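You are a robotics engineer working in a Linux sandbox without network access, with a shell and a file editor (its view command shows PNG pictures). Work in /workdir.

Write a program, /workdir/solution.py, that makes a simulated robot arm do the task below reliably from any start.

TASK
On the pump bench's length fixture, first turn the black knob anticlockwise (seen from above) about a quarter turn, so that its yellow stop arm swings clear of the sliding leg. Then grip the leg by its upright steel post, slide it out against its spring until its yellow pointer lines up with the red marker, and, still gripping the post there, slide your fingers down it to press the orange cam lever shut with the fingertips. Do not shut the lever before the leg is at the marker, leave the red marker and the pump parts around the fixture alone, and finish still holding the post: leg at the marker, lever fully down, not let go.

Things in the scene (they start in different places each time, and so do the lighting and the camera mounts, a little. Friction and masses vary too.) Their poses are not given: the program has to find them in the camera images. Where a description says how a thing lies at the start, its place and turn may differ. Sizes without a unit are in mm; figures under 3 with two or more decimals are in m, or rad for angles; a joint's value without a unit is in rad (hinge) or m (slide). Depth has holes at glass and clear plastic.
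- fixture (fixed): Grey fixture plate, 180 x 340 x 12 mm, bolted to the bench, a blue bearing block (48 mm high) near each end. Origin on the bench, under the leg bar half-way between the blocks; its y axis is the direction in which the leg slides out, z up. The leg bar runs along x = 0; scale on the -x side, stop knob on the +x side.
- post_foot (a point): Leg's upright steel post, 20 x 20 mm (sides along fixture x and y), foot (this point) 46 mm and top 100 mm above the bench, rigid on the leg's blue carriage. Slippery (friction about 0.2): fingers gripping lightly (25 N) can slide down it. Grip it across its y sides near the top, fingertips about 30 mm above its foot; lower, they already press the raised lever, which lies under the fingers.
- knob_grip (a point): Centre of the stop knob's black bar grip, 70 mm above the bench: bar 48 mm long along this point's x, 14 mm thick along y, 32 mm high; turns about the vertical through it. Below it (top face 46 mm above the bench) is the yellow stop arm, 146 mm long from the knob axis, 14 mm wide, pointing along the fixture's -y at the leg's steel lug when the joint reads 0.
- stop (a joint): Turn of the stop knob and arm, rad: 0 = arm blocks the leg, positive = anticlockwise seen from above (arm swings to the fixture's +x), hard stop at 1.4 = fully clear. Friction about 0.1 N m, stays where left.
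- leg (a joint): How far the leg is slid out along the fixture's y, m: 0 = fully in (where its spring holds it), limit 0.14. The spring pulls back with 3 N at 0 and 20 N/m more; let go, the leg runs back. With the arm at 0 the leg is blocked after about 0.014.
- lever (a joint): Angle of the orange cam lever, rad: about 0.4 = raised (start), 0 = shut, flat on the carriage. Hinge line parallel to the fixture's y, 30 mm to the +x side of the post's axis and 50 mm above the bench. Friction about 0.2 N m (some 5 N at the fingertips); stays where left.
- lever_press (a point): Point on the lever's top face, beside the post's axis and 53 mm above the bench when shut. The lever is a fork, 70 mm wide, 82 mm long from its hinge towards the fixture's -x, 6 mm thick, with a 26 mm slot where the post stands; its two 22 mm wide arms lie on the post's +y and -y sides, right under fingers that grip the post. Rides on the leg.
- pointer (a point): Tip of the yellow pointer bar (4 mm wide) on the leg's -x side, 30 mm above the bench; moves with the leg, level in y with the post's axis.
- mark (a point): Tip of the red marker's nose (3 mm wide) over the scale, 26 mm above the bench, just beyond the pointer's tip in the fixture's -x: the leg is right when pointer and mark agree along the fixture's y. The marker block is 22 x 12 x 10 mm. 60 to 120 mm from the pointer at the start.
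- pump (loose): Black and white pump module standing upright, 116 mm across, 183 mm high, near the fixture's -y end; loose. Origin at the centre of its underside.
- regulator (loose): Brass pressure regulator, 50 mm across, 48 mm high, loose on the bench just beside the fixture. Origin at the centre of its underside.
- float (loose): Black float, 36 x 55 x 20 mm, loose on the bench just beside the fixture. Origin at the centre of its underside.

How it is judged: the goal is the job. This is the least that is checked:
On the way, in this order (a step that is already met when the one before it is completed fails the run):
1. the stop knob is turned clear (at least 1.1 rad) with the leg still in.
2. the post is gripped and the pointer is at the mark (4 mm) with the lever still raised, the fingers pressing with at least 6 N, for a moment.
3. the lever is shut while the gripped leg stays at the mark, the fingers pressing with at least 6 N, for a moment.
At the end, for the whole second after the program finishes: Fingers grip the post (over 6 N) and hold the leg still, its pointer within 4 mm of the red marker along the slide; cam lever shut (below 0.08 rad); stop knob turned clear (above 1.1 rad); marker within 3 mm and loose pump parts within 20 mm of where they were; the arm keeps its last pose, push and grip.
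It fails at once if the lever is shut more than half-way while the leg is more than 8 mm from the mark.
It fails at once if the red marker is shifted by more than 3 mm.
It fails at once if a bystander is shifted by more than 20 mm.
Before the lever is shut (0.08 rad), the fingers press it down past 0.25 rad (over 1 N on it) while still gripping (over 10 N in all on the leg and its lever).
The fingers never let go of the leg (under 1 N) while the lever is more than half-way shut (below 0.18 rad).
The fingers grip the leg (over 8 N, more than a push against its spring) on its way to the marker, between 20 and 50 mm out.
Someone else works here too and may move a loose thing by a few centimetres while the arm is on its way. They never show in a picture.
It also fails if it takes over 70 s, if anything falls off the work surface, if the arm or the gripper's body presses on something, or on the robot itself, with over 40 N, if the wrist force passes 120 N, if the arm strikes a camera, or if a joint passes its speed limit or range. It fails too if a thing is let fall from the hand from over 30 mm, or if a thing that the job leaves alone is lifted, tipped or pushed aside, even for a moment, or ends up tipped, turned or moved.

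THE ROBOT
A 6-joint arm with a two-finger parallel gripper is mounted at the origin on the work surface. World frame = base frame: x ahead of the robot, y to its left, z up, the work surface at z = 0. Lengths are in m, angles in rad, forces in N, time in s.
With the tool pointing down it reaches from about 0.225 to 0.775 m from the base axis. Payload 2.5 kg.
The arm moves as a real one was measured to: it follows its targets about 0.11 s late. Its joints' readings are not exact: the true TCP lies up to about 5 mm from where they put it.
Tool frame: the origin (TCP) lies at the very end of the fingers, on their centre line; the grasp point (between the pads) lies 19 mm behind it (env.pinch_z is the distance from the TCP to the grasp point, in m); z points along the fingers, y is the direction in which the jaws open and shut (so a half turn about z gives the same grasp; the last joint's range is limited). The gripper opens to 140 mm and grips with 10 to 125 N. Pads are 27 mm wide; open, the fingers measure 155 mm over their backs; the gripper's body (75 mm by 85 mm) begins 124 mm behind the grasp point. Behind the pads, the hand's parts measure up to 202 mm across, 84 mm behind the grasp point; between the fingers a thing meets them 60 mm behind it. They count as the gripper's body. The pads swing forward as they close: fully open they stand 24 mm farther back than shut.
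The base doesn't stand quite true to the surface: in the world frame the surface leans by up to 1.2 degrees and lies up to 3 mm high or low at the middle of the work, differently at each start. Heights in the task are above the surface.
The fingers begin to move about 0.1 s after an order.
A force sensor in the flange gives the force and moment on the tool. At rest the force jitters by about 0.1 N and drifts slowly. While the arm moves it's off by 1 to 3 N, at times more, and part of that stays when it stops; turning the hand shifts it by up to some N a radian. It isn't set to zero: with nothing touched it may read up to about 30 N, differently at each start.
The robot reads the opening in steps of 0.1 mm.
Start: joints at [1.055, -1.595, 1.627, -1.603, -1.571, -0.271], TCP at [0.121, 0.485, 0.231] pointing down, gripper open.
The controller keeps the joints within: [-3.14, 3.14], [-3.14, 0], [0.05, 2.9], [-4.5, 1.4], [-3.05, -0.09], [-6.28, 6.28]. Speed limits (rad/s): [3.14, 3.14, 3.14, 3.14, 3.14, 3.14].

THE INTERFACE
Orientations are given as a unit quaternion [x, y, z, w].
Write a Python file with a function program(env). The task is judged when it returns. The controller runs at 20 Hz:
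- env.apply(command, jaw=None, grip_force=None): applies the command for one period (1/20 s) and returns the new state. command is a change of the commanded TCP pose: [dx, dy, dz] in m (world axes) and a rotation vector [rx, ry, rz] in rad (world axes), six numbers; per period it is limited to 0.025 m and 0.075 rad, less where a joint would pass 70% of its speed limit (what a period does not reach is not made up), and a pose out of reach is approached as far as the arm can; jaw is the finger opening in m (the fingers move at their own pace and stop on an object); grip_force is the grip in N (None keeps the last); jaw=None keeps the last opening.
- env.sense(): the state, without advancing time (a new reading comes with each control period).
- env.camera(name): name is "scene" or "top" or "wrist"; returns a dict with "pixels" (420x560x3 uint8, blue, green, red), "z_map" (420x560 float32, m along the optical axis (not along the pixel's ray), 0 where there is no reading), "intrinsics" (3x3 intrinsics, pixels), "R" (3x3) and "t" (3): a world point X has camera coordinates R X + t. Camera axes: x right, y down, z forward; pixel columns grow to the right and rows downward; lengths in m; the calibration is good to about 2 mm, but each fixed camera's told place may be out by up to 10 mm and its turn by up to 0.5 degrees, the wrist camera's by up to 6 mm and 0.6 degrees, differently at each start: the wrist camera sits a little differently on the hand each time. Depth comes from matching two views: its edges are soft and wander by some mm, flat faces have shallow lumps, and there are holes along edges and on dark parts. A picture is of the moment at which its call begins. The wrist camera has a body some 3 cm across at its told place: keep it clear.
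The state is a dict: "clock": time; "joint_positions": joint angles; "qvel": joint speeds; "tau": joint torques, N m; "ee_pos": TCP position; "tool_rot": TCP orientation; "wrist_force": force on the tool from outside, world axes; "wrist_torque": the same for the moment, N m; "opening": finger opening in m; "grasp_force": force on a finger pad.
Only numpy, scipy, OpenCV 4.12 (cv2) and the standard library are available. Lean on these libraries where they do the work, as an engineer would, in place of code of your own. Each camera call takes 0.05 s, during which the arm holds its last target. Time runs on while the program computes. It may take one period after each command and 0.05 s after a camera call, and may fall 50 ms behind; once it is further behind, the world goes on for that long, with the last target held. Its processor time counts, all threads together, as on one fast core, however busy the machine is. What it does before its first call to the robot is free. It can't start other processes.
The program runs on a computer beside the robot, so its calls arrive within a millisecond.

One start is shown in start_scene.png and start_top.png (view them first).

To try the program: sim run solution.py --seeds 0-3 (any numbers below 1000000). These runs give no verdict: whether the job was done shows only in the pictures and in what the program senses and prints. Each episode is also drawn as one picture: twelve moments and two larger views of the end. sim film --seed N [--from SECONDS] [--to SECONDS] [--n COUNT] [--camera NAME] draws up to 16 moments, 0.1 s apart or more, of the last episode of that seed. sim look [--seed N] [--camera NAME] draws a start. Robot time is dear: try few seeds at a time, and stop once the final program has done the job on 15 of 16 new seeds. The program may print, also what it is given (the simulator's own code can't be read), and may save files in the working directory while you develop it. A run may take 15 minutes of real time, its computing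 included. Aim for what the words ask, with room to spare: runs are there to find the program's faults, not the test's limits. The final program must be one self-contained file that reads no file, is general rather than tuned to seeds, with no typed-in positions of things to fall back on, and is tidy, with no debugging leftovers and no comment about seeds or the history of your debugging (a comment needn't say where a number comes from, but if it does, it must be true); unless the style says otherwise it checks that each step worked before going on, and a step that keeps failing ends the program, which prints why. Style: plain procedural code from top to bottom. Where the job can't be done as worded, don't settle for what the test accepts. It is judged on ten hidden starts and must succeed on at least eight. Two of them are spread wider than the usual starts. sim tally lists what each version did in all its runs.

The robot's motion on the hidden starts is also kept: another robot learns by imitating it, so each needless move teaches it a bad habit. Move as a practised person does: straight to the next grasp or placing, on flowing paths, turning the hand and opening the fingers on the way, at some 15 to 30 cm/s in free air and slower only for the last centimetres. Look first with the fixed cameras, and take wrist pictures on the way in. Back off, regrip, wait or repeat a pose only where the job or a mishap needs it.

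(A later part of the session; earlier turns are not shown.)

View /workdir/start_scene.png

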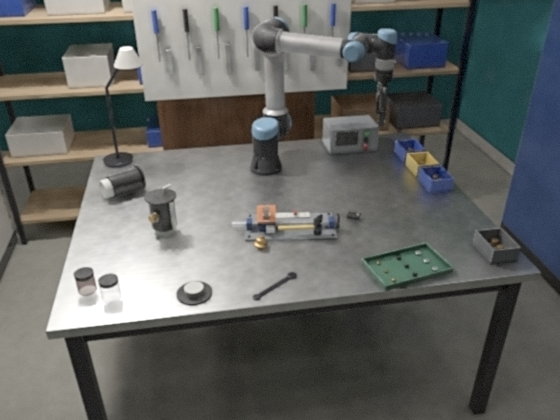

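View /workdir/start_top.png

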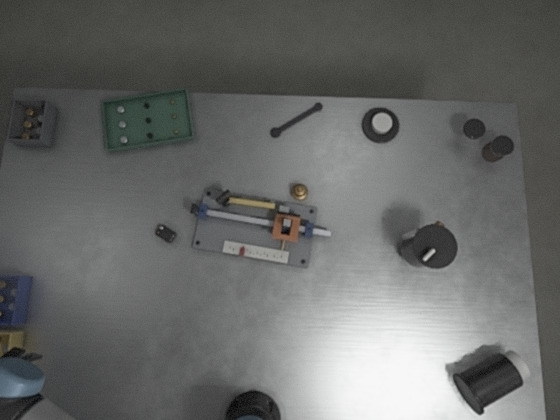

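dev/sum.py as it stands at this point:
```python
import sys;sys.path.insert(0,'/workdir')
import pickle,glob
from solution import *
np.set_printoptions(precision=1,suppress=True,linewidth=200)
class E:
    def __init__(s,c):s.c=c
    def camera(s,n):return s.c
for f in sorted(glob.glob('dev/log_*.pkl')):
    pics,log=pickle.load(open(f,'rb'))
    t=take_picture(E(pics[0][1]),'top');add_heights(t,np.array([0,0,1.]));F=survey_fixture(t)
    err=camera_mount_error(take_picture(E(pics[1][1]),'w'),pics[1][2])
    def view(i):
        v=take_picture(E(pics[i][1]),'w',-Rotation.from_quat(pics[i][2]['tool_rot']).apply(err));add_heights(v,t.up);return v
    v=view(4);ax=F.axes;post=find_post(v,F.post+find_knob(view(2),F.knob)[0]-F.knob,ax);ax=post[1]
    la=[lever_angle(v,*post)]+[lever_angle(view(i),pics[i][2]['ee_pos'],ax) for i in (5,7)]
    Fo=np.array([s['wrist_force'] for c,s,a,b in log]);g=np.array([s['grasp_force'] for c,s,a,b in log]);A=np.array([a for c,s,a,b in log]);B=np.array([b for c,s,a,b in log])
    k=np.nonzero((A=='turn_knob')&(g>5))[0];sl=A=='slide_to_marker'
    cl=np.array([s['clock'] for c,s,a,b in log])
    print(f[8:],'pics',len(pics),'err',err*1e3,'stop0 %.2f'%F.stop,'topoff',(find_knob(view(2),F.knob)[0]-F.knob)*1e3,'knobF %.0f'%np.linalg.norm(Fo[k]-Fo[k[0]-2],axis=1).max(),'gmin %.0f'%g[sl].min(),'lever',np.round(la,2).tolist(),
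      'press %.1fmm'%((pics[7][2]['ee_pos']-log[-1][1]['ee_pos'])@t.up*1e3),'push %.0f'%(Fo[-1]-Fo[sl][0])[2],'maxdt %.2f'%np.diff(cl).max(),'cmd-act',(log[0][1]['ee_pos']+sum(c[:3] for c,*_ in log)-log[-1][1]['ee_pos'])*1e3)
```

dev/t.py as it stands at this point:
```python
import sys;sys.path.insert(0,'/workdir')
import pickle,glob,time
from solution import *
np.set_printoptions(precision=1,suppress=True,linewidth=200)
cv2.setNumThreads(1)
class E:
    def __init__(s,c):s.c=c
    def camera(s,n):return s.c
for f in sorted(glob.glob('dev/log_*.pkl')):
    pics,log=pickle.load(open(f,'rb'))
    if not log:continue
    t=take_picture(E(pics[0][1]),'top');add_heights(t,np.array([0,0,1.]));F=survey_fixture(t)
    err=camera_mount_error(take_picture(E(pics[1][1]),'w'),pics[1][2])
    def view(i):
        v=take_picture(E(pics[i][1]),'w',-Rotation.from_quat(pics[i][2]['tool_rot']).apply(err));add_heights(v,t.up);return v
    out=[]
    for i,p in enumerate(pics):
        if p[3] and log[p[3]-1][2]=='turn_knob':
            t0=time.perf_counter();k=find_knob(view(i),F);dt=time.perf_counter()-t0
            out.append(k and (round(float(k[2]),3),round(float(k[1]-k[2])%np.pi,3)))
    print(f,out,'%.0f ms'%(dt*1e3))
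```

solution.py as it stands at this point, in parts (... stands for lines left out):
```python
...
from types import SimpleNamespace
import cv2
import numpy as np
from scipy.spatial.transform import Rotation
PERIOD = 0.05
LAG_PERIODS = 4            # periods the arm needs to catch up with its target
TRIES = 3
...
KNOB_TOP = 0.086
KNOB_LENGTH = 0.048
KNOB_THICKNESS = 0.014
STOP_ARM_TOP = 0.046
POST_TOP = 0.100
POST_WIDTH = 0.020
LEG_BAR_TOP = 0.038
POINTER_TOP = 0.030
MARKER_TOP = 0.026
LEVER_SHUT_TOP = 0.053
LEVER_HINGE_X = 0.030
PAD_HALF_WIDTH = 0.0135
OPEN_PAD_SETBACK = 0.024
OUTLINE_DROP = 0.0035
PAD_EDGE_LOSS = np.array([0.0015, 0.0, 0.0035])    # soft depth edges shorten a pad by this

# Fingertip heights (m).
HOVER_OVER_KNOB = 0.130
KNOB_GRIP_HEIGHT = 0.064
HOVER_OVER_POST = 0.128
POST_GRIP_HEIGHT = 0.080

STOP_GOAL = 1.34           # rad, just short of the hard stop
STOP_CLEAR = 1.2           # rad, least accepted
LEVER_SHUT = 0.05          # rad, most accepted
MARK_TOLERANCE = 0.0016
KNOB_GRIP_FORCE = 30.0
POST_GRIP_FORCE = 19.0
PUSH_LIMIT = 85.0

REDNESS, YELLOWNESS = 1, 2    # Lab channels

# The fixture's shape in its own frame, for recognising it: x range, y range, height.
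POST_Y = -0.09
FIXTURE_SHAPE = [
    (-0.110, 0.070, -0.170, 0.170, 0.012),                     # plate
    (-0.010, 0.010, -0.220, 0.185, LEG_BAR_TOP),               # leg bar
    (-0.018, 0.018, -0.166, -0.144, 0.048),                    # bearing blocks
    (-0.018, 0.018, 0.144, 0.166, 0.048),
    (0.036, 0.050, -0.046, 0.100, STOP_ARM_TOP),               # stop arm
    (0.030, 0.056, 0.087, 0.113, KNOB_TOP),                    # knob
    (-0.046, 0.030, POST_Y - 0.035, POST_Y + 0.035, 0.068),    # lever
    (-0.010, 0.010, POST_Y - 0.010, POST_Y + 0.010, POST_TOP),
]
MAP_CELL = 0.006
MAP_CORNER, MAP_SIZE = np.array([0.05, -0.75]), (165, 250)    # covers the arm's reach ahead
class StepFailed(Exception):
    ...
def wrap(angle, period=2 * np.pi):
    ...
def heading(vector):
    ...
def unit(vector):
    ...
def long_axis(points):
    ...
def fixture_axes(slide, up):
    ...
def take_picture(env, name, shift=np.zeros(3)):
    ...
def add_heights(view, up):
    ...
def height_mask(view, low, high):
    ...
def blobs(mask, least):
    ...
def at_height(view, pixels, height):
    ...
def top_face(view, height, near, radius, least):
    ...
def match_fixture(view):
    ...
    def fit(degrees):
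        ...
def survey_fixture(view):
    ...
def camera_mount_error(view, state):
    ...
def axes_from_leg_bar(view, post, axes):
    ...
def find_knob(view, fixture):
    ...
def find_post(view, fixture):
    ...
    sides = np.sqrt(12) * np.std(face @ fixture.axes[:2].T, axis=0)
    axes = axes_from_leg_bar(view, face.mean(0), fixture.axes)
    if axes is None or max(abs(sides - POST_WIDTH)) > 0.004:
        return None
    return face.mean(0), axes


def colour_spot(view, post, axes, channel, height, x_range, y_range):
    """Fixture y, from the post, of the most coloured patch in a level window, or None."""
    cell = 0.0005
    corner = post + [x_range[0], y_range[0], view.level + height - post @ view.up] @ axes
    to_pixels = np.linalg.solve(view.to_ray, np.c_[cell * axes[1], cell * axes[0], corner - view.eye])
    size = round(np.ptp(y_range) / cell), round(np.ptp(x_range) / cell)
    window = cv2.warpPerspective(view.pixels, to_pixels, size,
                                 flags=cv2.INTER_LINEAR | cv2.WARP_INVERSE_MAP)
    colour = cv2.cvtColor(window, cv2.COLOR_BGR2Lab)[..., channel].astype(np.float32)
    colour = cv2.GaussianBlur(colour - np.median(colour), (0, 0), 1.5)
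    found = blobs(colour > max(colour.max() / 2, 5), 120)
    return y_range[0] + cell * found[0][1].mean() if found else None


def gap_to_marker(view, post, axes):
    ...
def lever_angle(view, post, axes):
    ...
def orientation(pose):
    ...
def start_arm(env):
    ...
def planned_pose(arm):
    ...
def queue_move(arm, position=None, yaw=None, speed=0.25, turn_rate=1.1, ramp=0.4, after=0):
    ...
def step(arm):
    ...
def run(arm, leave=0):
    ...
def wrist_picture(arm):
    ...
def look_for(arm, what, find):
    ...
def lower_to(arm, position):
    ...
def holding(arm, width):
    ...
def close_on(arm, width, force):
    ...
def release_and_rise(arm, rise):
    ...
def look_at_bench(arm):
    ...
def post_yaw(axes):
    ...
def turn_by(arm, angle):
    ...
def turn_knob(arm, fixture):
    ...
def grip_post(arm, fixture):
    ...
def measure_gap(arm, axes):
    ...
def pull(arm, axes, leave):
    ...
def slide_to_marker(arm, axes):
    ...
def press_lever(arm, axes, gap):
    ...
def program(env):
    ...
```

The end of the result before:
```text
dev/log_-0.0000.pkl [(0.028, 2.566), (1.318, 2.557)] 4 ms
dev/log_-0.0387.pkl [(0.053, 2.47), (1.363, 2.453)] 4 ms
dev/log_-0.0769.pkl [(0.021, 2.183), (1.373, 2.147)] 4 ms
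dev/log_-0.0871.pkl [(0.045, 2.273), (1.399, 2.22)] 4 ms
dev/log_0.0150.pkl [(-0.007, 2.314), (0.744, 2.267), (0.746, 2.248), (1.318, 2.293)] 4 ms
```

```bash
cd /workdir; sed -i 's/^STOP_GOAL = 1.34 /STOP_GOAL = 1.33 /' solution.py; rm dev/log_*; cat solution.py dev/tail.py > dev/logged.py; (sim run dev/logged.py --seeds 5-6;sim run dev/logged.py --seeds 9-12) | grep -v -e drawn -e printed
python3 - <<'E'
s=open('dev/sum.py').read()
s=s.replace("post=find_post(v,F.post+find_knob(view(2),F.knob)[0]-F.knob,ax)","post=find_post(v,F)").replace("find_knob(view(2),F.knob)","find_knob(view(2),F)").replace("'stop0 %.2f'%F.stop,","").replace("    t=take","    if not log:continue\n    t=take")
open('dev/sum.py','w').write(s)
E
python3 dev/sum.py
```

```text
seed 5: ran (12.64 s, 0.09 s of it while the program computed)
  peaks (forces smoothed over 0.04 s; joint_speed as a share of its limit): {'wrist_N': 71.94, 'joint_speed': 0.37}
    stop knob at 1.36 rad
    pointer +0.7 mm from the marker
    lever at -0.006 rad
    pointer +0.1 mm from the marker
    done: holding the leg at the marker with the lever shut
    log 0.0150
seed 6: ran (13.44 s, 0.09 s of it while the program computed)
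  peaks (forces smoothed over 0.04 s; joint_speed as a share of its limit): {'wrist_N': 57.75, 'joint_speed': 0.36}
    stop knob at 1.39 rad
    pointer +0.9 mm from the marker
    lever at -0.003 rad
    pointer +0.0 mm from the marker
    done: holding the leg at the marker with the lever shut
    log -0.0675
2 run
seed 9: ran (13.24 s, 0.09 s of it while the program computed)
  peaks (forces smoothed over 0.04 s; joint_speed as a share of its limit): {'wrist_N': 60.79, 'joint_speed': 0.38}
    stop knob at 1.34 rad
    pointer +0.1 mm from the marker
    lever at 0.001 rad
    pointer +0.2 mm from the marker
    done: holding the leg at the marker with the lever shut
    log -0.0125
seed 10: ran (12.79 s, 0.09 s of it while the program computed)
  peaks (forces smoothed over 0.04 s; joint_speed as a share of its limit): {'wrist_N': 68.14, 'joint_speed': 0.35}
    stop knob at 1.39 rad
    pointer +0.8 mm from the marker
    lever at -0.002 rad
    pointer +0.1 mm from the marker
    done: holding the leg at the marker with the lever shut
    log -0.0654
seed 11: ran (12.79 s, 0.09 s of it while the program computed)
  peaks (forces smoothed over 0.04 s; joint_speed as a share of its limit): {'wrist_N': 69.39, 'joint_speed': 0.34}
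    stop knob at 1.37 rad
    pointer -0.3 mm from the marker
    lever at -0.003 rad
    pointer -0.6 mm from the marker
    done: holding the leg at the marker with the lever shut
    log -0.0608
seed 12: ran (12.74 s, 0.09 s of it while the program computed)
  peaks (forces smoothed over 0.04 s; joint_speed as a share of its limit): {'wrist_N': 70.3, 'joint_speed': 0.36}
    stop knob at 1.36 rad
    pointer +0.9 mm from the marker
    lever at -0.003 rad
    pointer -0.1 mm from the marker
    done: holding the leg at the marker with the lever shut
    log 0.0036
4 run
-0.0125.pkl pics 10 err [ 2.1  2.1 -0.2] topoff [-8.3 -0.8 -7.9] knobF 8 gmin 20 lever [0.44, 0.44, 0.44] press 27.6mm push 57 maxdt 0.19 cmd-act [-2.8  2.  -5.1]
-0.0608.pkl pics 10 err [-2.6  1.6  2.7] topoff [14.3  2.9 -9.6] knobF 14 gmin 20 lever [0.38, 0.37, 0.37] press 27.6mm push 65 maxdt 0.19 cmd-act [-2.4  1.2 -4.3]
-0.0654.pkl pics 10 err [-1.2 -4.5  3.4] topoff [-1.   3.1  1.1] knobF 8 gmin 21 lever [0.43, 0.43, 0.43] press 27.7mm push 64 maxdt 0.19 cmd-act [-2.8  1.  -4.6]
-0.0675.pkl pics 10 err [ 1.6  1.1 -3.7] topoff [ 1.9  6.3 -8.3] knobF 6 gmin 21 lever [0.42, 0.42, 0.42] press 28.1mm push 54 maxdt 0.19 cmd-act [-2.2  1.9 -4.4]
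0.0036.pkl pics 10 err [ 4.1 -1.1 -3.1] topoff [ 1.1 -0.8 -4.7] knobF 9 gmin 21 lever [0.42, 0.42, 0.42] press 28.8mm push 65 maxdt 0.19 cmd-act [-2.7  1.5 -4.4]
0.0150.pkl pics 10 err [6.6 1.  2.5] topoff [2.3 2.  0.1] knobF 6 gmin 21 lever [0.4, 0.4, 0.4] press 28.0mm push 66 maxdt 0.19 cmd-act [-2.4  1.7 -4.2]
```

```bash
cd /workdir; python3 - <<'E'
s=open('solution.py').read()
def r(a,b):
    global s
    assert s.count(a)==1,a
    s=s.replace(a,b)
r("REDNESS, YELLOWNESS = 1, 2    # Lab channels","# Weights on blue, green and red.\nREDNESS = np.array([-0.5, -0.5, 1.0], np.float32)\nYELLOWNESS = np.array([-1.0, 0.5, 0.5], np.float32)")
r("    colour = cv2.cvtColor(window, cv2.COLOR_BGR2Lab)[..., channel].astype(np.float32)\n","    colour = cv2.transform(window.astype(np.float32), weights[None])\n")
r("axes, channel, height","axes, weights, height")
r("max(colour.max() / 2, 5)","max(colour.max() / 2, 10)")
r("STOP_GOAL = 1.33 ","STOP_GOAL = 1.32 ")
r("STOP_CLEAR = 1.2 ","STOP_CLEAR = 1.2 ")
open('solution.py','w').write(s)
E
cat > dev/p.py <<'E'
import sys;sys.path.insert(0,'/workdir')
import pickle,glob,time
from solution import *
class E:
    def __init__(s,c):s.c=c
    def camera(s,n):return s.c
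im=np.full((6*170,1400,3),255,'u1')
for j,f in enumerate(sorted(glob.glob('dev/log_*.pkl'))):
    pics,log=pickle.load(open(f,'rb'))
    t=take_picture(E(pics[0][1]),'top');add_heights(t,np.array([0,0,1.]));F=survey_fixture(t)
    err=camera_mount_error(take_picture(E(pics[1][1]),'w'),pics[1][2])
    def view(i):
        v=take_picture(E(pics[i][1]),'w',-Rotation.from_quat(pics[i][2]['tool_rot']).apply(err));add_heights(v,t.up);return v
    post,ax=find_post(view(4),F);v=view(5);t0=time.perf_counter();gap_to_marker(v,pics[5][2]['ee_pos'],ax);dt=time.perf_counter()-t0
    print([round(gap_to_marker(view(i),pics[i][2]['ee_pos'],ax)*1e3,1) for i in(5,6,7,9)],'%.0fms'%(dt*1e3))
    T=np.array([s['clock'] for c,s,*_ in log]);P=np.array([s['ee_pos'] for c,s,*_ in log]);V=np.r_[0,np.linalg.norm(np.diff(P,axis=0),axis=1)/np.diff(T)]
    for y,col in((V/.3,(255,0,0)),(np.array([s['opening'] for c,s,*_ in log])/.14,(0,160,0)),(P[:,2]/.25,(0,0,255)),(.5+np.array([s['wrist_torque'][2]-log[0][1]['wrist_torque'][2] for c,s,*_ in log])/3,(0,0,0))):
        cv2.polylines(im,[np.c_[T*110,j*170+160-y*150].astype('i4')],False,col)
cv2.imwrite('dev/a.png',im)
E
python3 dev/p.py; cat solution.py; awk 'length>100' solution.py
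```

View /workdir/dev/a.png

```text
[np.float64(102.8), np.float64(17.1), np.float64(0.2), np.float64(0.2)] 1ms
[np.float64(68.3), np.float64(17.5), np.float64(-0.4), np.float64(-0.7)] 1ms
[np.float64(90.3), np.float64(16.9), np.float64(0.9), np.float64(-0.0)] 1ms
[np.float64(118.5), np.float64(17.7), np.float64(0.8), np.float64(-0.0)] 1ms
[np.float64(80.2), np.float64(16.9), np.float64(0.7), np.float64(-0.1)] 1ms
[np.float64(63.0), np.float64(16.9), np.float64(0.7), np.float64(0.1)] 1ms
"""Length fixture: turn the stop knob clear, slide the leg to the marker, press the lever shut.

The top camera finds the fixture; wrist pictures taken on the way in refine each grasp.
The hand works with its camera on the scale's side, so pointer and marker stay in view.
"""
from types import SimpleNamespace

import cv2
import numpy as np
from scipy.spatial.transform import Rotation

PERIOD = 0.05
LAG_PERIODS = 4            # periods the arm needs to catch up with its target
TRIES = 3

# Sizes (m); heights are above the bench.
KNOB_TOP = 0.086
KNOB_LENGTH = 0.048
KNOB_THICKNESS = 0.014
STOP_ARM_TOP = 0.046
POST_TOP = 0.100
POST_WIDTH = 0.020
LEG_BAR_TOP = 0.038
POINTER_TOP = 0.030
MARKER_TOP = 0.026
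LEVER_SHUT_TOP = 0.053
LEVER_HINGE_X = 0.030
PAD_HALF_WIDTH = 0.0135
OPEN_PAD_SETBACK = 0.024
OUTLINE_DROP = 0.0035
PAD_EDGE_LOSS = np.array([0.0015, 0.0, 0.0035])    # soft depth edges shorten a pad by this

# Fingertip heights (m).
HOVER_OVER_KNOB = 0.130
KNOB_GRIP_HEIGHT = 0.064
HOVER_OVER_POST = 0.128
POST_GRIP_HEIGHT = 0.080

STOP_GOAL = 1.32           # rad, just short of the hard stop
STOP_CLEAR = 1.2           # rad, least accepted
LEVER_SHUT = 0.05          # rad, most accepted
MARK_TOLERANCE = 0.0016
KNOB_GRIP_FORCE = 30.0
POST_GRIP_FORCE = 19.0
PUSH_LIMIT = 85.0

# Weights on blue, green and red.
REDNESS = np.array([-0.5, -0.5, 1.0], np.float32)
YELLOWNESS = np.array([-1.0, 0.5, 0.5], np.float32)

# The fixture's shape in its own frame, for recognising it: x range, y range, height.
POST_Y = -0.09
FIXTURE_SHAPE = [
    (-0.110, 0.070, -0.170, 0.170, 0.012),                     # plate
    (-0.010, 0.010, -0.220, 0.185, LEG_BAR_TOP),               # leg bar
    (-0.018, 0.018, -0.166, -0.144, 0.048),                    # bearing blocks
    (-0.018, 0.018, 0.144, 0.166, 0.048),
    (0.036, 0.050, -0.046, 0.100, STOP_ARM_TOP),               # stop arm
    (0.030, 0.056, 0.087, 0.113, KNOB_TOP),                    # knob
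    (-0.046, 0.030, POST_Y - 0.035, POST_Y + 0.035, 0.068),    # lever
    (-0.010, 0.010, POST_Y - 0.010, POST_Y + 0.010, POST_TOP),
]
MAP_CELL = 0.006
MAP_CORNER, MAP_SIZE = np.array([0.05, -0.75]), (165, 250)    # covers the arm's reach ahead


class StepFailed(Exception):
    """A step could not be made to work; the message says why."""


# ---------------------------------------------------------------- geometry

def wrap(angle, period=2 * np.pi):
    return (angle + period / 2) % period - period / 2


def heading(vector):
    return np.arctan2(vector[1], vector[0])


def unit(vector):
    return vector / np.linalg.norm(vector)


def long_axis(points):
    """Unit direction in which the points are spread most."""
    return np.linalg.eigh(np.cov(points.T))[1][:, -1]


def fixture_axes(slide, up):
    """Rows: the fixture's x, y and z, given its rough y and the bench's normal."""
    across = unit(np.cross(slide, up))
    return np.array([across, np.cross(up, across), up])


# ---------------------------------------------------------------- pictures

def take_picture(env, name, shift=np.zeros(3)):
    """A picture with a world point for every pixel; shift corrects the camera's told place."""
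    shot = env.camera(name)
    K, R, depth = shot["intrinsics"], shot["R"], shot["z_map"]
    eye = shift - R.T @ shot["t"]
    to_ray = R.T @ np.linalg.inv(K)
    rows, cols = np.indices(depth.shape, dtype=np.float32)
    points = cv2.transform(cv2.merge([cols * depth, rows * depth, depth]), np.c_[to_ray, eye])
    return SimpleNamespace(pixels=shot["pixels"], points=points, valid=depth > 0,
                           eye=eye, to_ray=to_ray)


def add_heights(view, up):
    """Fit the bench near the arm's reach and give every pixel its height above it."""
    points = view.points[::6, ::6][view.valid[::6, ::6]].astype(float)
    level = points @ up
    near = (abs(level) < 0.05) & (points[:, 0] > 0.2) & (np.hypot(*points[:, :2].T) < 0.85)
    points, level = points[near], level[near]
    if len(points) < 200:
        raise StepFailed("the bench is not in the picture")
    design = np.c_[points[:, :2], np.ones(len(points))]
    error = level - np.percentile(level, 25)
    for tolerance in (0.006, 0.005, 0.004, 0.004, 0.004):
        on_bench = abs(error) < tolerance
        plane = np.linalg.lstsq(design[on_bench], points[on_bench, 2], rcond=None)[0]
        error = points[:, 2] - design @ plane
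    view.up = unit(np.r_[-plane[:2], 1.0])
    view.level = plane[2] * view.up[2]
    view.height = cv2.transform(view.points, np.r_[view.up, -view.level][None])
    view.height[~view.valid] = np.nan


def height_mask(view, low, high):
    return (view.height > low) & (view.height < high)


def blobs(mask, least):
    """(rows, cols) of each connected patch with at least `least` pixels, largest first."""
    _, labels, stats, _ = cv2.connectedComponentsWithStats(mask.astype(np.uint8))
    found = []
    for i in 1 + np.argsort(-stats[1:, cv2.CC_STAT_AREA]):
        left, top, width, height, area = stats[i]
        if area < least:
            break
        rows, cols = np.nonzero(labels[top:top + height, left:left + width] == i)
        found.append((rows + top, cols + left))
    return found


def at_height(view, pixels, height):
    """Where the pixels' rays meet the plane at that height above the bench."""
    rows, cols = pixels
    rays = np.c_[cols, rows, np.ones(len(rows))] @ view.to_ray.T
    reach = (view.level + height - view.eye @ view.up) / (rays @ view.up)
    return view.eye + rays * reach[:, None]


def top_face(view, height, near, radius, least):
    """Points of the level face at that height lying closest to `near`, or None."""
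    mask = height_mask(view, height - 0.006, height + 0.008).astype(np.uint8)
    mask = cv2.morphologyEx(mask, cv2.MORPH_CLOSE, np.ones((2, 2), np.uint8), anchor=(0, 0))
    mask = cv2.morphologyEx(mask, cv2.MORPH_OPEN, np.ones((3, 3), np.uint8))
    # The mask takes in the top of the side walls too, so its outline lies a little lower.
    faces = [at_height(view, pixels, height - OUTLINE_DROP) + OUTLINE_DROP * view.up
             for pixels in blobs(mask, least)]
    gaps = [np.linalg.norm((face.mean(0) - near)[:2]) for face in faces]
    return faces[np.argmin(gaps)] if faces and min(gaps) < radius else None


# ---------------------------------------------------------------- finding things

def match_fixture(view):
    """Origin and axes at which the fixture's shape best fits the bench's height map, or None."""
    raised = height_mask(view, 0.006, 0.12)
    cells = np.round((view.points[raised][:, :2] - MAP_CORNER) / MAP_CELL).astype(int)
    inside = ((cells >= 0) & (cells < MAP_SIZE)).all(1)
    heights = np.zeros(MAP_SIZE, np.float32)
    np.maximum.at(heights, tuple(cells[inside].T), view.height[raised][inside])

    half = round(0.225 / MAP_CELL)
    x, y = (np.indices((2 * half + 1,) * 2) - half) * MAP_CELL
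    shape = np.zeros(x.shape, np.float32)
    for x0, x1, y0, y1, height in FIXTURE_SHAPE:
        shape[(x >= x0) & (x <= x1) & (y >= y0) & (y <= y1)] = height
    heights, shape = (cv2.GaussianBlur(image, (0, 0), 1.5) for image in (heights, shape))

    def fit(degrees):
        turn = cv2.getRotationMatrix2D((half, half), degrees, 1)
        scores = cv2.matchTemplate(heights, cv2.warpAffine(shape, turn, shape.shape), cv2.TM_CCORR)
        _, score, _, (col, row) = cv2.minMaxLoc(scores)
        window = heights[row:row + len(shape), col:col + len(shape)]
        return score / (cv2.norm(window) * cv2.norm(shape) + 1e-9), degrees, row, col

    coarse = max(fit(degrees) for degrees in range(0, 360, 8))[1]
    score, degrees, row, col = max(fit(coarse + offset) for offset in range(-6, 7, 2))
    if score < 0.7:
        return None
    origin = np.r_[MAP_CORNER + (np.array([row, col]) + half) * MAP_CELL, 0]
    origin[2] = (view.level - origin @ view.up) / view.up[2]
    slide = Rotation.from_euler("z", degrees, degrees=True).apply([0, 1, 0])
    return origin, fixture_axes(slide, view.up)


def survey_fixture(view):
    """Rough layout from the top camera's depth: axes, post and knob, or None."""
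    match = match_fixture(view)
    if match is None:
        return None
    origin, axes = match
    x, y, _ = cv2.split(cv2.transform(view.points, np.c_[axes, -axes @ origin]))
    leg_side = (abs(x) < 0.025) & (abs(y) < 0.22) & (abs(y - POST_Y) > 0.05)
    knob_side = (x > 0.02) & (x < 0.09) & (y > POST_Y + 0.06) & (y < 0.14)
    leg_bar = view.points[leg_side & height_mask(view, 0.026, 0.055)].astype(float)
    knob_bars = blobs(knob_side & height_mask(view, 0.068, 0.100), 20)
    if len(leg_bar) < 200 or not knob_bars:
        return None

    slide = long_axis(leg_bar)
    axes = fixture_axes(slide * np.sign(slide @ axes[1]), view.up)
    post = origin + [(leg_bar.mean(0) - origin) @ axes[0], POST_Y, POST_TOP] @ axes
    knob_bar = at_height(view, knob_bars[0], KNOB_TOP)
    return SimpleNamespace(axes=axes, post=post, knob=knob_bar.mean(0),
                           bar_heading=heading(long_axis(knob_bar)))


def camera_mount_error(view, state):
    """How far the wrist camera misplaces the open finger pads, in the tool frame, or None."""
    tool = Rotation.from_quat(state["tool_rot"]).as_matrix()
    points = (view.points[view.valid] - state["ee_pos"]) @ tool
    points = points[(abs(points[:, 0]) < 0.025) & (points[:, 2] > -0.07) & (points[:, 2] < 0)]
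    seen = []
    for side in (-1, 1):
        pad = points[abs(points[:, 1] - side * state["opening"] / 2) < 0.014]
        if len(pad) < 300:
            return None
        shank = pad[pad[:, 2] < -0.035]
        edge = np.percentile(shank[:, 0], 96)
        face = np.median(shank[abs(shank[:, 0] - edge + PAD_HALF_WIDTH) < 0.007, 1])
        tip = np.percentile(pad[abs(pad[:, 1] - face) < 0.001, 2], 99)
        seen.append([edge - PAD_HALF_WIDTH, face, tip + OPEN_PAD_SETBACK])
    return np.mean(seen, axis=0) + PAD_EDGE_LOSS


def axes_from_leg_bar(view, post, axes):
    """The fixture's axes, refined on the leg bar beyond the post, or None."""
    bar = view.points[height_mask(view, LEG_BAR_TOP - 0.004, LEG_BAR_TOP + 0.004)]
    x, y, _ = axes @ (bar - post).T
    bar = bar[(abs(x) < 0.022) & (y > 0.06) & (y < 0.21)]
    if len(bar) < 500:
        return None
    slide = long_axis(bar)
    return fixture_axes(slide * np.sign(slide @ axes[1]), view.up)


def find_knob(view, fixture):
    """Centre of the knob's top face, its bar's heading and the stop's turn, or None."""
    face = top_face(view, KNOB_TOP, fixture.knob, 0.035, 400)
    if face is None:
        return None
    knob, along = face.mean(0), long_axis(face)
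    sides = np.sqrt(12) * np.std(face @ np.c_[along, np.cross(view.up, along)], axis=0)
    if abs(sides[0] - KNOB_LENGTH) > 0.006 or abs(sides[1] - KNOB_THICKNESS) > 0.004:
        return None
    axes = axes_from_leg_bar(view, fixture.post + knob - fixture.knob, fixture.axes)
    if axes is None:
        return None
    x, y, _ = cv2.split(cv2.transform(view.points, np.c_[axes, -axes @ knob]))
    reach = np.hypot(x, y)
    sweep = (reach > 0.028) & (reach < 0.13) & (x > -0.012) & (y < 0.012)
    stop_arms = blobs(sweep & height_mask(view, STOP_ARM_TOP - 0.004, STOP_ARM_TOP + 0.004), 200)
    if not stop_arms:
        return None
    return knob, heading(along), np.arctan2(x[stop_arms[0]].mean(), -y[stop_arms[0]].mean())


def find_post(view, fixture):
    """Centre of the post's top face and the fixture's axes, or None."""
    face = top_face(view, POST_TOP, fixture.post, 0.03, 300)
    if face is None:
        return None
    sides = np.sqrt(12) * np.std(face @ fixture.axes[:2].T, axis=0)
    axes = axes_from_leg_bar(view, face.mean(0), fixture.axes)
    if axes is None or max(abs(sides - POST_WIDTH)) > 0.004:
        return None
    return face.mean(0), axes


def colour_spot(view, post, axes, weights, height, x_range, y_range):
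    """Fixture y, from the post, of the most coloured patch in a level window, or None."""
    cell = 0.0005
    corner = post + [x_range[0], y_range[0], view.level + height - post @ view.up] @ axes
    to_pixels = np.linalg.solve(view.to_ray, np.c_[cell * axes[1], cell * axes[0], corner - view.eye])
    size = round(np.ptp(y_range) / cell), round(np.ptp(x_range) / cell)
    window = cv2.warpPerspective(view.pixels, to_pixels, size,
                                 flags=cv2.INTER_LINEAR | cv2.WARP_INVERSE_MAP)
    colour = cv2.transform(window.astype(np.float32), weights[None])
    colour = cv2.GaussianBlur(colour - np.median(colour), (0, 0), 1.5)
    found = blobs(colour > max(colour.max() / 2, 10), 120)
    return y_range[0] + cell * found[0][1].mean() if found else None


def gap_to_marker(view, post, axes):
    """How much further out the leg must go for the pointer to meet the marker, or None."""
    pointer = colour_spot(view, post, axes, YELLOWNESS, POINTER_TOP, (-0.075, -0.052), (-0.02, 0.02))
    marker = colour_spot(view, post, axes, REDNESS, MARKER_TOP, (-0.115, -0.075), (-0.06, 0.15))
    return None if pointer is None or marker is None else marker - pointer


def lever_angle(view, post, axes):
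    """The lever's angle from the height of its two arms near their free end, or None."""
    level = height_mask(view, 0.04, 0.10)
    x, y, _ = axes @ (view.points[level] - post).T
    arms = (x > -0.042) & (x < -0.025) & (abs(y) > 0.018) & (abs(y) < 0.030)
    if arms.sum() < 100:
        return None
    rise = view.height[level][arms] - LEVER_SHUT_TOP
    return np.median(np.arctan2(rise, LEVER_HINGE_X - x[arms]))


# ---------------------------------------------------------------- moving the arm
# A pose is [x, y, z, yaw, lean about x, lean about y] with the fingers pointing down.
# Moves are queued as per-period steps; moves that overlap add up to one flowing path.

def orientation(pose):
    return Rotation.from_rotvec([*pose[4:], 0]) * Rotation.from_euler("xz", [np.pi, pose[3]])


def start_arm(env):
    state = env.sense()
    turn = Rotation.from_quat(state["tool_rot"])
    pose = np.r_[state["ee_pos"], heading(turn.apply([1, 0, 0])), 0, 0]
    return SimpleNamespace(env=env, state=state, pose=pose, turn=turn, queue=np.zeros((0, 6)),
                           jaw=None, grip=None, up=None, mount_error=np.zeros(3))


def planned_pose(arm):
    return arm.pose + arm.queue.sum(0)


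def queue_move(arm, position=None, yaw=None, speed=0.25, turn_rate=1.1, ramp=0.4, after=0):
    """Queue a smooth move on from the planned pose, starting in `after` periods."""
    start = planned_pose(arm)
    goal = np.r_[start[:3] if position is None else position,
                 start[3] if yaw is None else yaw, -arm.up[1], arm.up[0]]
    change = goal - start
    cruise = max(np.linalg.norm(change[:3]) / speed, abs(change[3]) / turn_rate, PERIOD)
    profile = np.convolve(np.ones(int(np.ceil(cruise / PERIOD))),
                          np.hanning(round(ramp / PERIOD) + 2)[1:-1])
    end = after + len(profile)
    arm.queue = np.pad(arm.queue, ((0, max(0, end - len(arm.queue))), (0, 0)))
    arm.queue[after:end] += np.outer(profile / profile.sum(), change)


def step(arm):
    """Run one control period of the queued motion."""
    change = arm.queue[0] if len(arm.queue) else np.zeros(6)
    arm.queue = arm.queue[1:]
    arm.pose = arm.pose + change
    turn = orientation(arm.pose)
    command = np.r_[change[:3], (turn * arm.turn.inv()).as_rotvec()]
    arm.turn = turn
    arm.state = arm.env.apply(command, jaw=arm.jaw, grip_force=arm.grip)


def run(arm, leave=0):
    """Run the queue until `leave` periods of it are left; a negative number adds a rest."""
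    for _ in range(len(arm.queue) - leave):
        step(arm)


def wrist_picture(arm):
    shift = -Rotation.from_quat(arm.state["tool_rot"]).apply(arm.mount_error)
    view = take_picture(arm.env, "wrist", shift)
    add_heights(view, arm.up)
    return view


def look_for(arm, what, find):
    """Take wrist pictures, moving on between them, until find(view) gives an answer."""
    for _ in range(TRIES + 1):
        answer = find(wrist_picture(arm))
        if answer is not None:
            return answer
        for _ in range(LAG_PERIODS):
            step(arm)
    raise StepFailed(f"the wrist camera cannot make out {what}")


def lower_to(arm, position):
    """Descend around a part, starting as the approach ends; False if the fingers land on it."""
    queue_move(arm, position, speed=0.13, ramp=0.4, after=max(0, len(arm.queue) - 7))
    free = arm.state["wrist_force"] @ arm.up
    while len(arm.queue):
        step(arm)
        if arm.state["wrist_force"] @ arm.up - free > 15:
            arm.queue = arm.queue[:0]
            return False
    return True


def holding(arm, width):
    return arm.state["grasp_force"] > 10 and abs(arm.state["opening"] - width) < 0.004


def close_on(arm, width, force):
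    """Shut the fingers; True once they hold something of that width."""
    arm.jaw, arm.grip = 0.0, force
    for _ in range(30):
        before = arm.state["opening"]
        step(arm)
        if holding(arm, width) and abs(arm.state["opening"] - before) < 0.0003:
            return True
    return False


def release_and_rise(arm, rise):
    """Open the fingers and, once they are off the part, queue the move up."""
    arm.jaw = 0.07
    for _ in range(10):
        step(arm)
        if arm.state["grasp_force"] < 1:
            break
    queue_move(arm, arm.pose[:3] + rise * arm.up, speed=0.2, ramp=0.3)


# ---------------------------------------------------------------- the job

def look_at_bench(arm):
    """Find the fixture and correct the wrist camera's mounting before setting off."""
    for _ in range(TRIES):
        view = take_picture(arm.env, "top")
        add_heights(view, np.array([0.0, 0.0, 1.0]))
        fixture = survey_fixture(view)
        error = camera_mount_error(take_picture(arm.env, "wrist"), arm.state)
        if fixture is not None and error is not None:
            arm.up, arm.mount_error = view.up, error
            return fixture
    raise StepFailed("the top camera cannot find the fixture" if fixture is None
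                     else "the wrist camera cannot see the finger pads")


def post_yaw(axes):
    """Hand yaw that closes the jaws along the slide, with the camera over the scale."""
    return heading(-axes[0]) % (2 * np.pi)


def turn_by(arm, angle):
    """Turn the hand anticlockwise on the spot, ending early at a hard stop."""
    queue_move(arm, yaw=arm.pose[3] + angle)
    twists = []
    for _ in range(len(arm.queue) + 1):
        step(arm)
        # The moment reading drifts as the hand turns, so only a sudden rise counts.
        twists.append(arm.state["wrist_torque"] @ arm.up)
        if len(twists) > 10 and twists[-4] - twists[-1] > 0.6:
            arm.queue = arm.queue[:0]
            return


def turn_knob(arm, fixture):
    """Turn the stop clear; returns with the hand still rising off the knob."""
    hover = (HOVER_OVER_KNOB - KNOB_TOP) * arm.up
    yaw, bar = post_yaw(fixture.axes) - STOP_GOAL / 2, fixture.bar_heading
    for _ in range(TRIES):
        yaw += wrap(bar - yaw, np.pi)
        arm.jaw = 0.08
        queue_move(arm, fixture.knob + hover, yaw, speed=0.29, ramp=0.7)
        run(arm, leave=8)
        knob, bar, stop = look_for(arm, "the stop knob", lambda view: find_knob(view, fixture))
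        fixture.post = fixture.post + knob - fixture.knob
        fixture.knob = knob
        yaw += wrap(bar - yaw, np.pi)
        arm.jaw = 0.045
        queue_move(arm, knob + hover, yaw, speed=0.1, ramp=0.3)
        if (lower_to(arm, knob + (KNOB_GRIP_HEIGHT - KNOB_TOP) * arm.up)
                and close_on(arm, KNOB_THICKNESS, KNOB_GRIP_FORCE)):
            turn_by(arm, STOP_GOAL - stop)

        release_and_rise(arm, HOVER_OVER_POST - KNOB_GRIP_HEIGHT)
        run(arm, leave=6)
        _, bar, stop = look_for(arm, "the stop knob", lambda view: find_knob(view, fixture))
        print(f"stop knob at {stop:.2f} rad")
        if stop > STOP_CLEAR:
            return
        run(arm)
        yaw = arm.pose[3]
    raise StepFailed("the stop knob will not turn clear")


def grip_post(arm, fixture):
    """Grip the post near its top, across its y sides."""
    hover = (HOVER_OVER_POST - POST_TOP) * arm.up
    for _ in range(TRIES):
        queue_move(arm, fixture.post + hover, post_yaw(fixture.axes), speed=0.27, ramp=0.5,
                   after=max(0, len(arm.queue) - 4))
        run(arm, leave=4)
        fixture.post, fixture.axes = look_for(arm, "the post",
                                              lambda view: find_post(view, fixture))
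        arm.jaw = 0.045
        queue_move(arm, fixture.post + hover, post_yaw(fixture.axes), speed=0.1, ramp=0.25)
        if (lower_to(arm, fixture.post + (POST_GRIP_HEIGHT - POST_TOP) * arm.up)
                and close_on(arm, POST_WIDTH, POST_GRIP_FORCE)):
            return
        release_and_rise(arm, HOVER_OVER_POST - POST_GRIP_HEIGHT)
    raise StepFailed("the fingers cannot grip the post")


def measure_gap(arm, axes):
    if not holding(arm, POST_WIDTH):
        raise StepFailed("the fingers lost the post")
    return look_for(arm, "the pointer and the marker",
                    lambda view: gap_to_marker(view, arm.state["ee_pos"], axes))


def pull(arm, axes, leave):
    """Like run, but gives up if the leg resists far more than its spring would."""
    free = arm.state["wrist_force"] @ axes[1]
    for _ in range(len(arm.queue) - leave):
        step(arm)
        if abs(arm.state["wrist_force"] @ axes[1] - free) > 30:
            raise StepFailed("the leg is blocked")


def slide_to_marker(arm, axes):
    """Slide the gripped leg until a picture at rest shows it at the marker; returns the gap left."""
    gap = measure_gap(arm, axes)
    for _ in range(TRIES):
        if abs(gap) < MARK_TOLERANCE:
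            break
        queue_move(arm, arm.pose[:3] + gap * axes[1], speed=0.12, ramp=0.5)
        if abs(gap) > 0.02:    # a second look while slowing down trims the end of the slide
            pull(arm, axes, leave=5)
            gap = measure_gap(arm, axes)
            goal = planned_pose(arm)[:3]
            trim = gap - (goal - arm.state["ee_pos"]) @ axes[1]
            queue_move(arm, goal + trim * axes[1], speed=0.05, ramp=0.25)
        pull(arm, axes, leave=-LAG_PERIODS)
        gap = measure_gap(arm, axes)
    print(f"pointer {gap * 1000:+.1f} mm from the marker")
    if abs(gap) >= MARK_TOLERANCE:
        raise StepFailed("the pointer will not settle at the marker")
    return gap


def press_lever(arm, axes, gap):
    """Slide the fingers down the post until the lever lies flat and stops them."""
    free = arm.state["wrist_force"] @ arm.up
    at_marker = arm.state["ee_pos"] @ axes[1] + gap
    flat = arm.pose[:3] + (LEVER_SHUT_TOP - POST_GRIP_HEIGHT) * arm.up
    queue_move(arm, flat + 0.003 * arm.up, speed=0.04, ramp=0.3)
    for attempt in range(TRIES):
        queue_move(arm, flat - (0.010 + 0.003 * attempt) * arm.up, speed=0.01, ramp=0.2,
                   after=max(0, len(arm.queue) - 4))
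        # Friction on the post builds up slowly; the lever's seat shows as a sudden rise.
        pushes = []
        while len(arm.queue):
            # The arm gives sideways as it pushes; steer it to keep the leg at the marker.
            arm.queue[0, :3] += 0.2 * (at_marker - arm.state["ee_pos"] @ axes[1]) * axes[1]
            step(arm)
            pushes.append(arm.state["wrist_force"] @ arm.up - free)
            low = (arm.state["ee_pos"] - flat) @ arm.up < 0.005
            seated = low and len(pushes) > 6 and pushes[-1] - pushes[-3] > 6
            if seated or pushes[-1] > PUSH_LIMIT:
                arm.queue = arm.queue[:0]
        run(arm, leave=-2)
        angle = look_for(arm, "the lever",
                         lambda view: lever_angle(view, arm.state["ee_pos"], axes))
        print(f"lever at {angle:.3f} rad")
        if angle < LEVER_SHUT:
            return
    raise StepFailed("the lever will not shut")


def program(env):
    arm = start_arm(env)
    try:
        fixture = look_at_bench(arm)
        turn_knob(arm, fixture)
        grip_post(arm, fixture)
        gap = slide_to_marker(arm, fixture.axes)
        press_lever(arm, fixture.axes, gap)
        slide_to_marker(arm, fixture.axes)
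        print("done: holding the leg at the marker with the lever shut")
    except StepFailed as reason:
        print(f"stopped: {reason}")
    to_pixels = np.linalg.solve(view.to_ray, np.c_[cell * axes[1], cell * axes[0], corner - view.eye])
    pointer = colour_spot(view, post, axes, YELLOWNESS, POINTER_TOP, (-0.075, -0.052), (-0.02, 0.02))
    """Slide the gripped leg until a picture at rest shows it at the marker; returns the gap left."""
```

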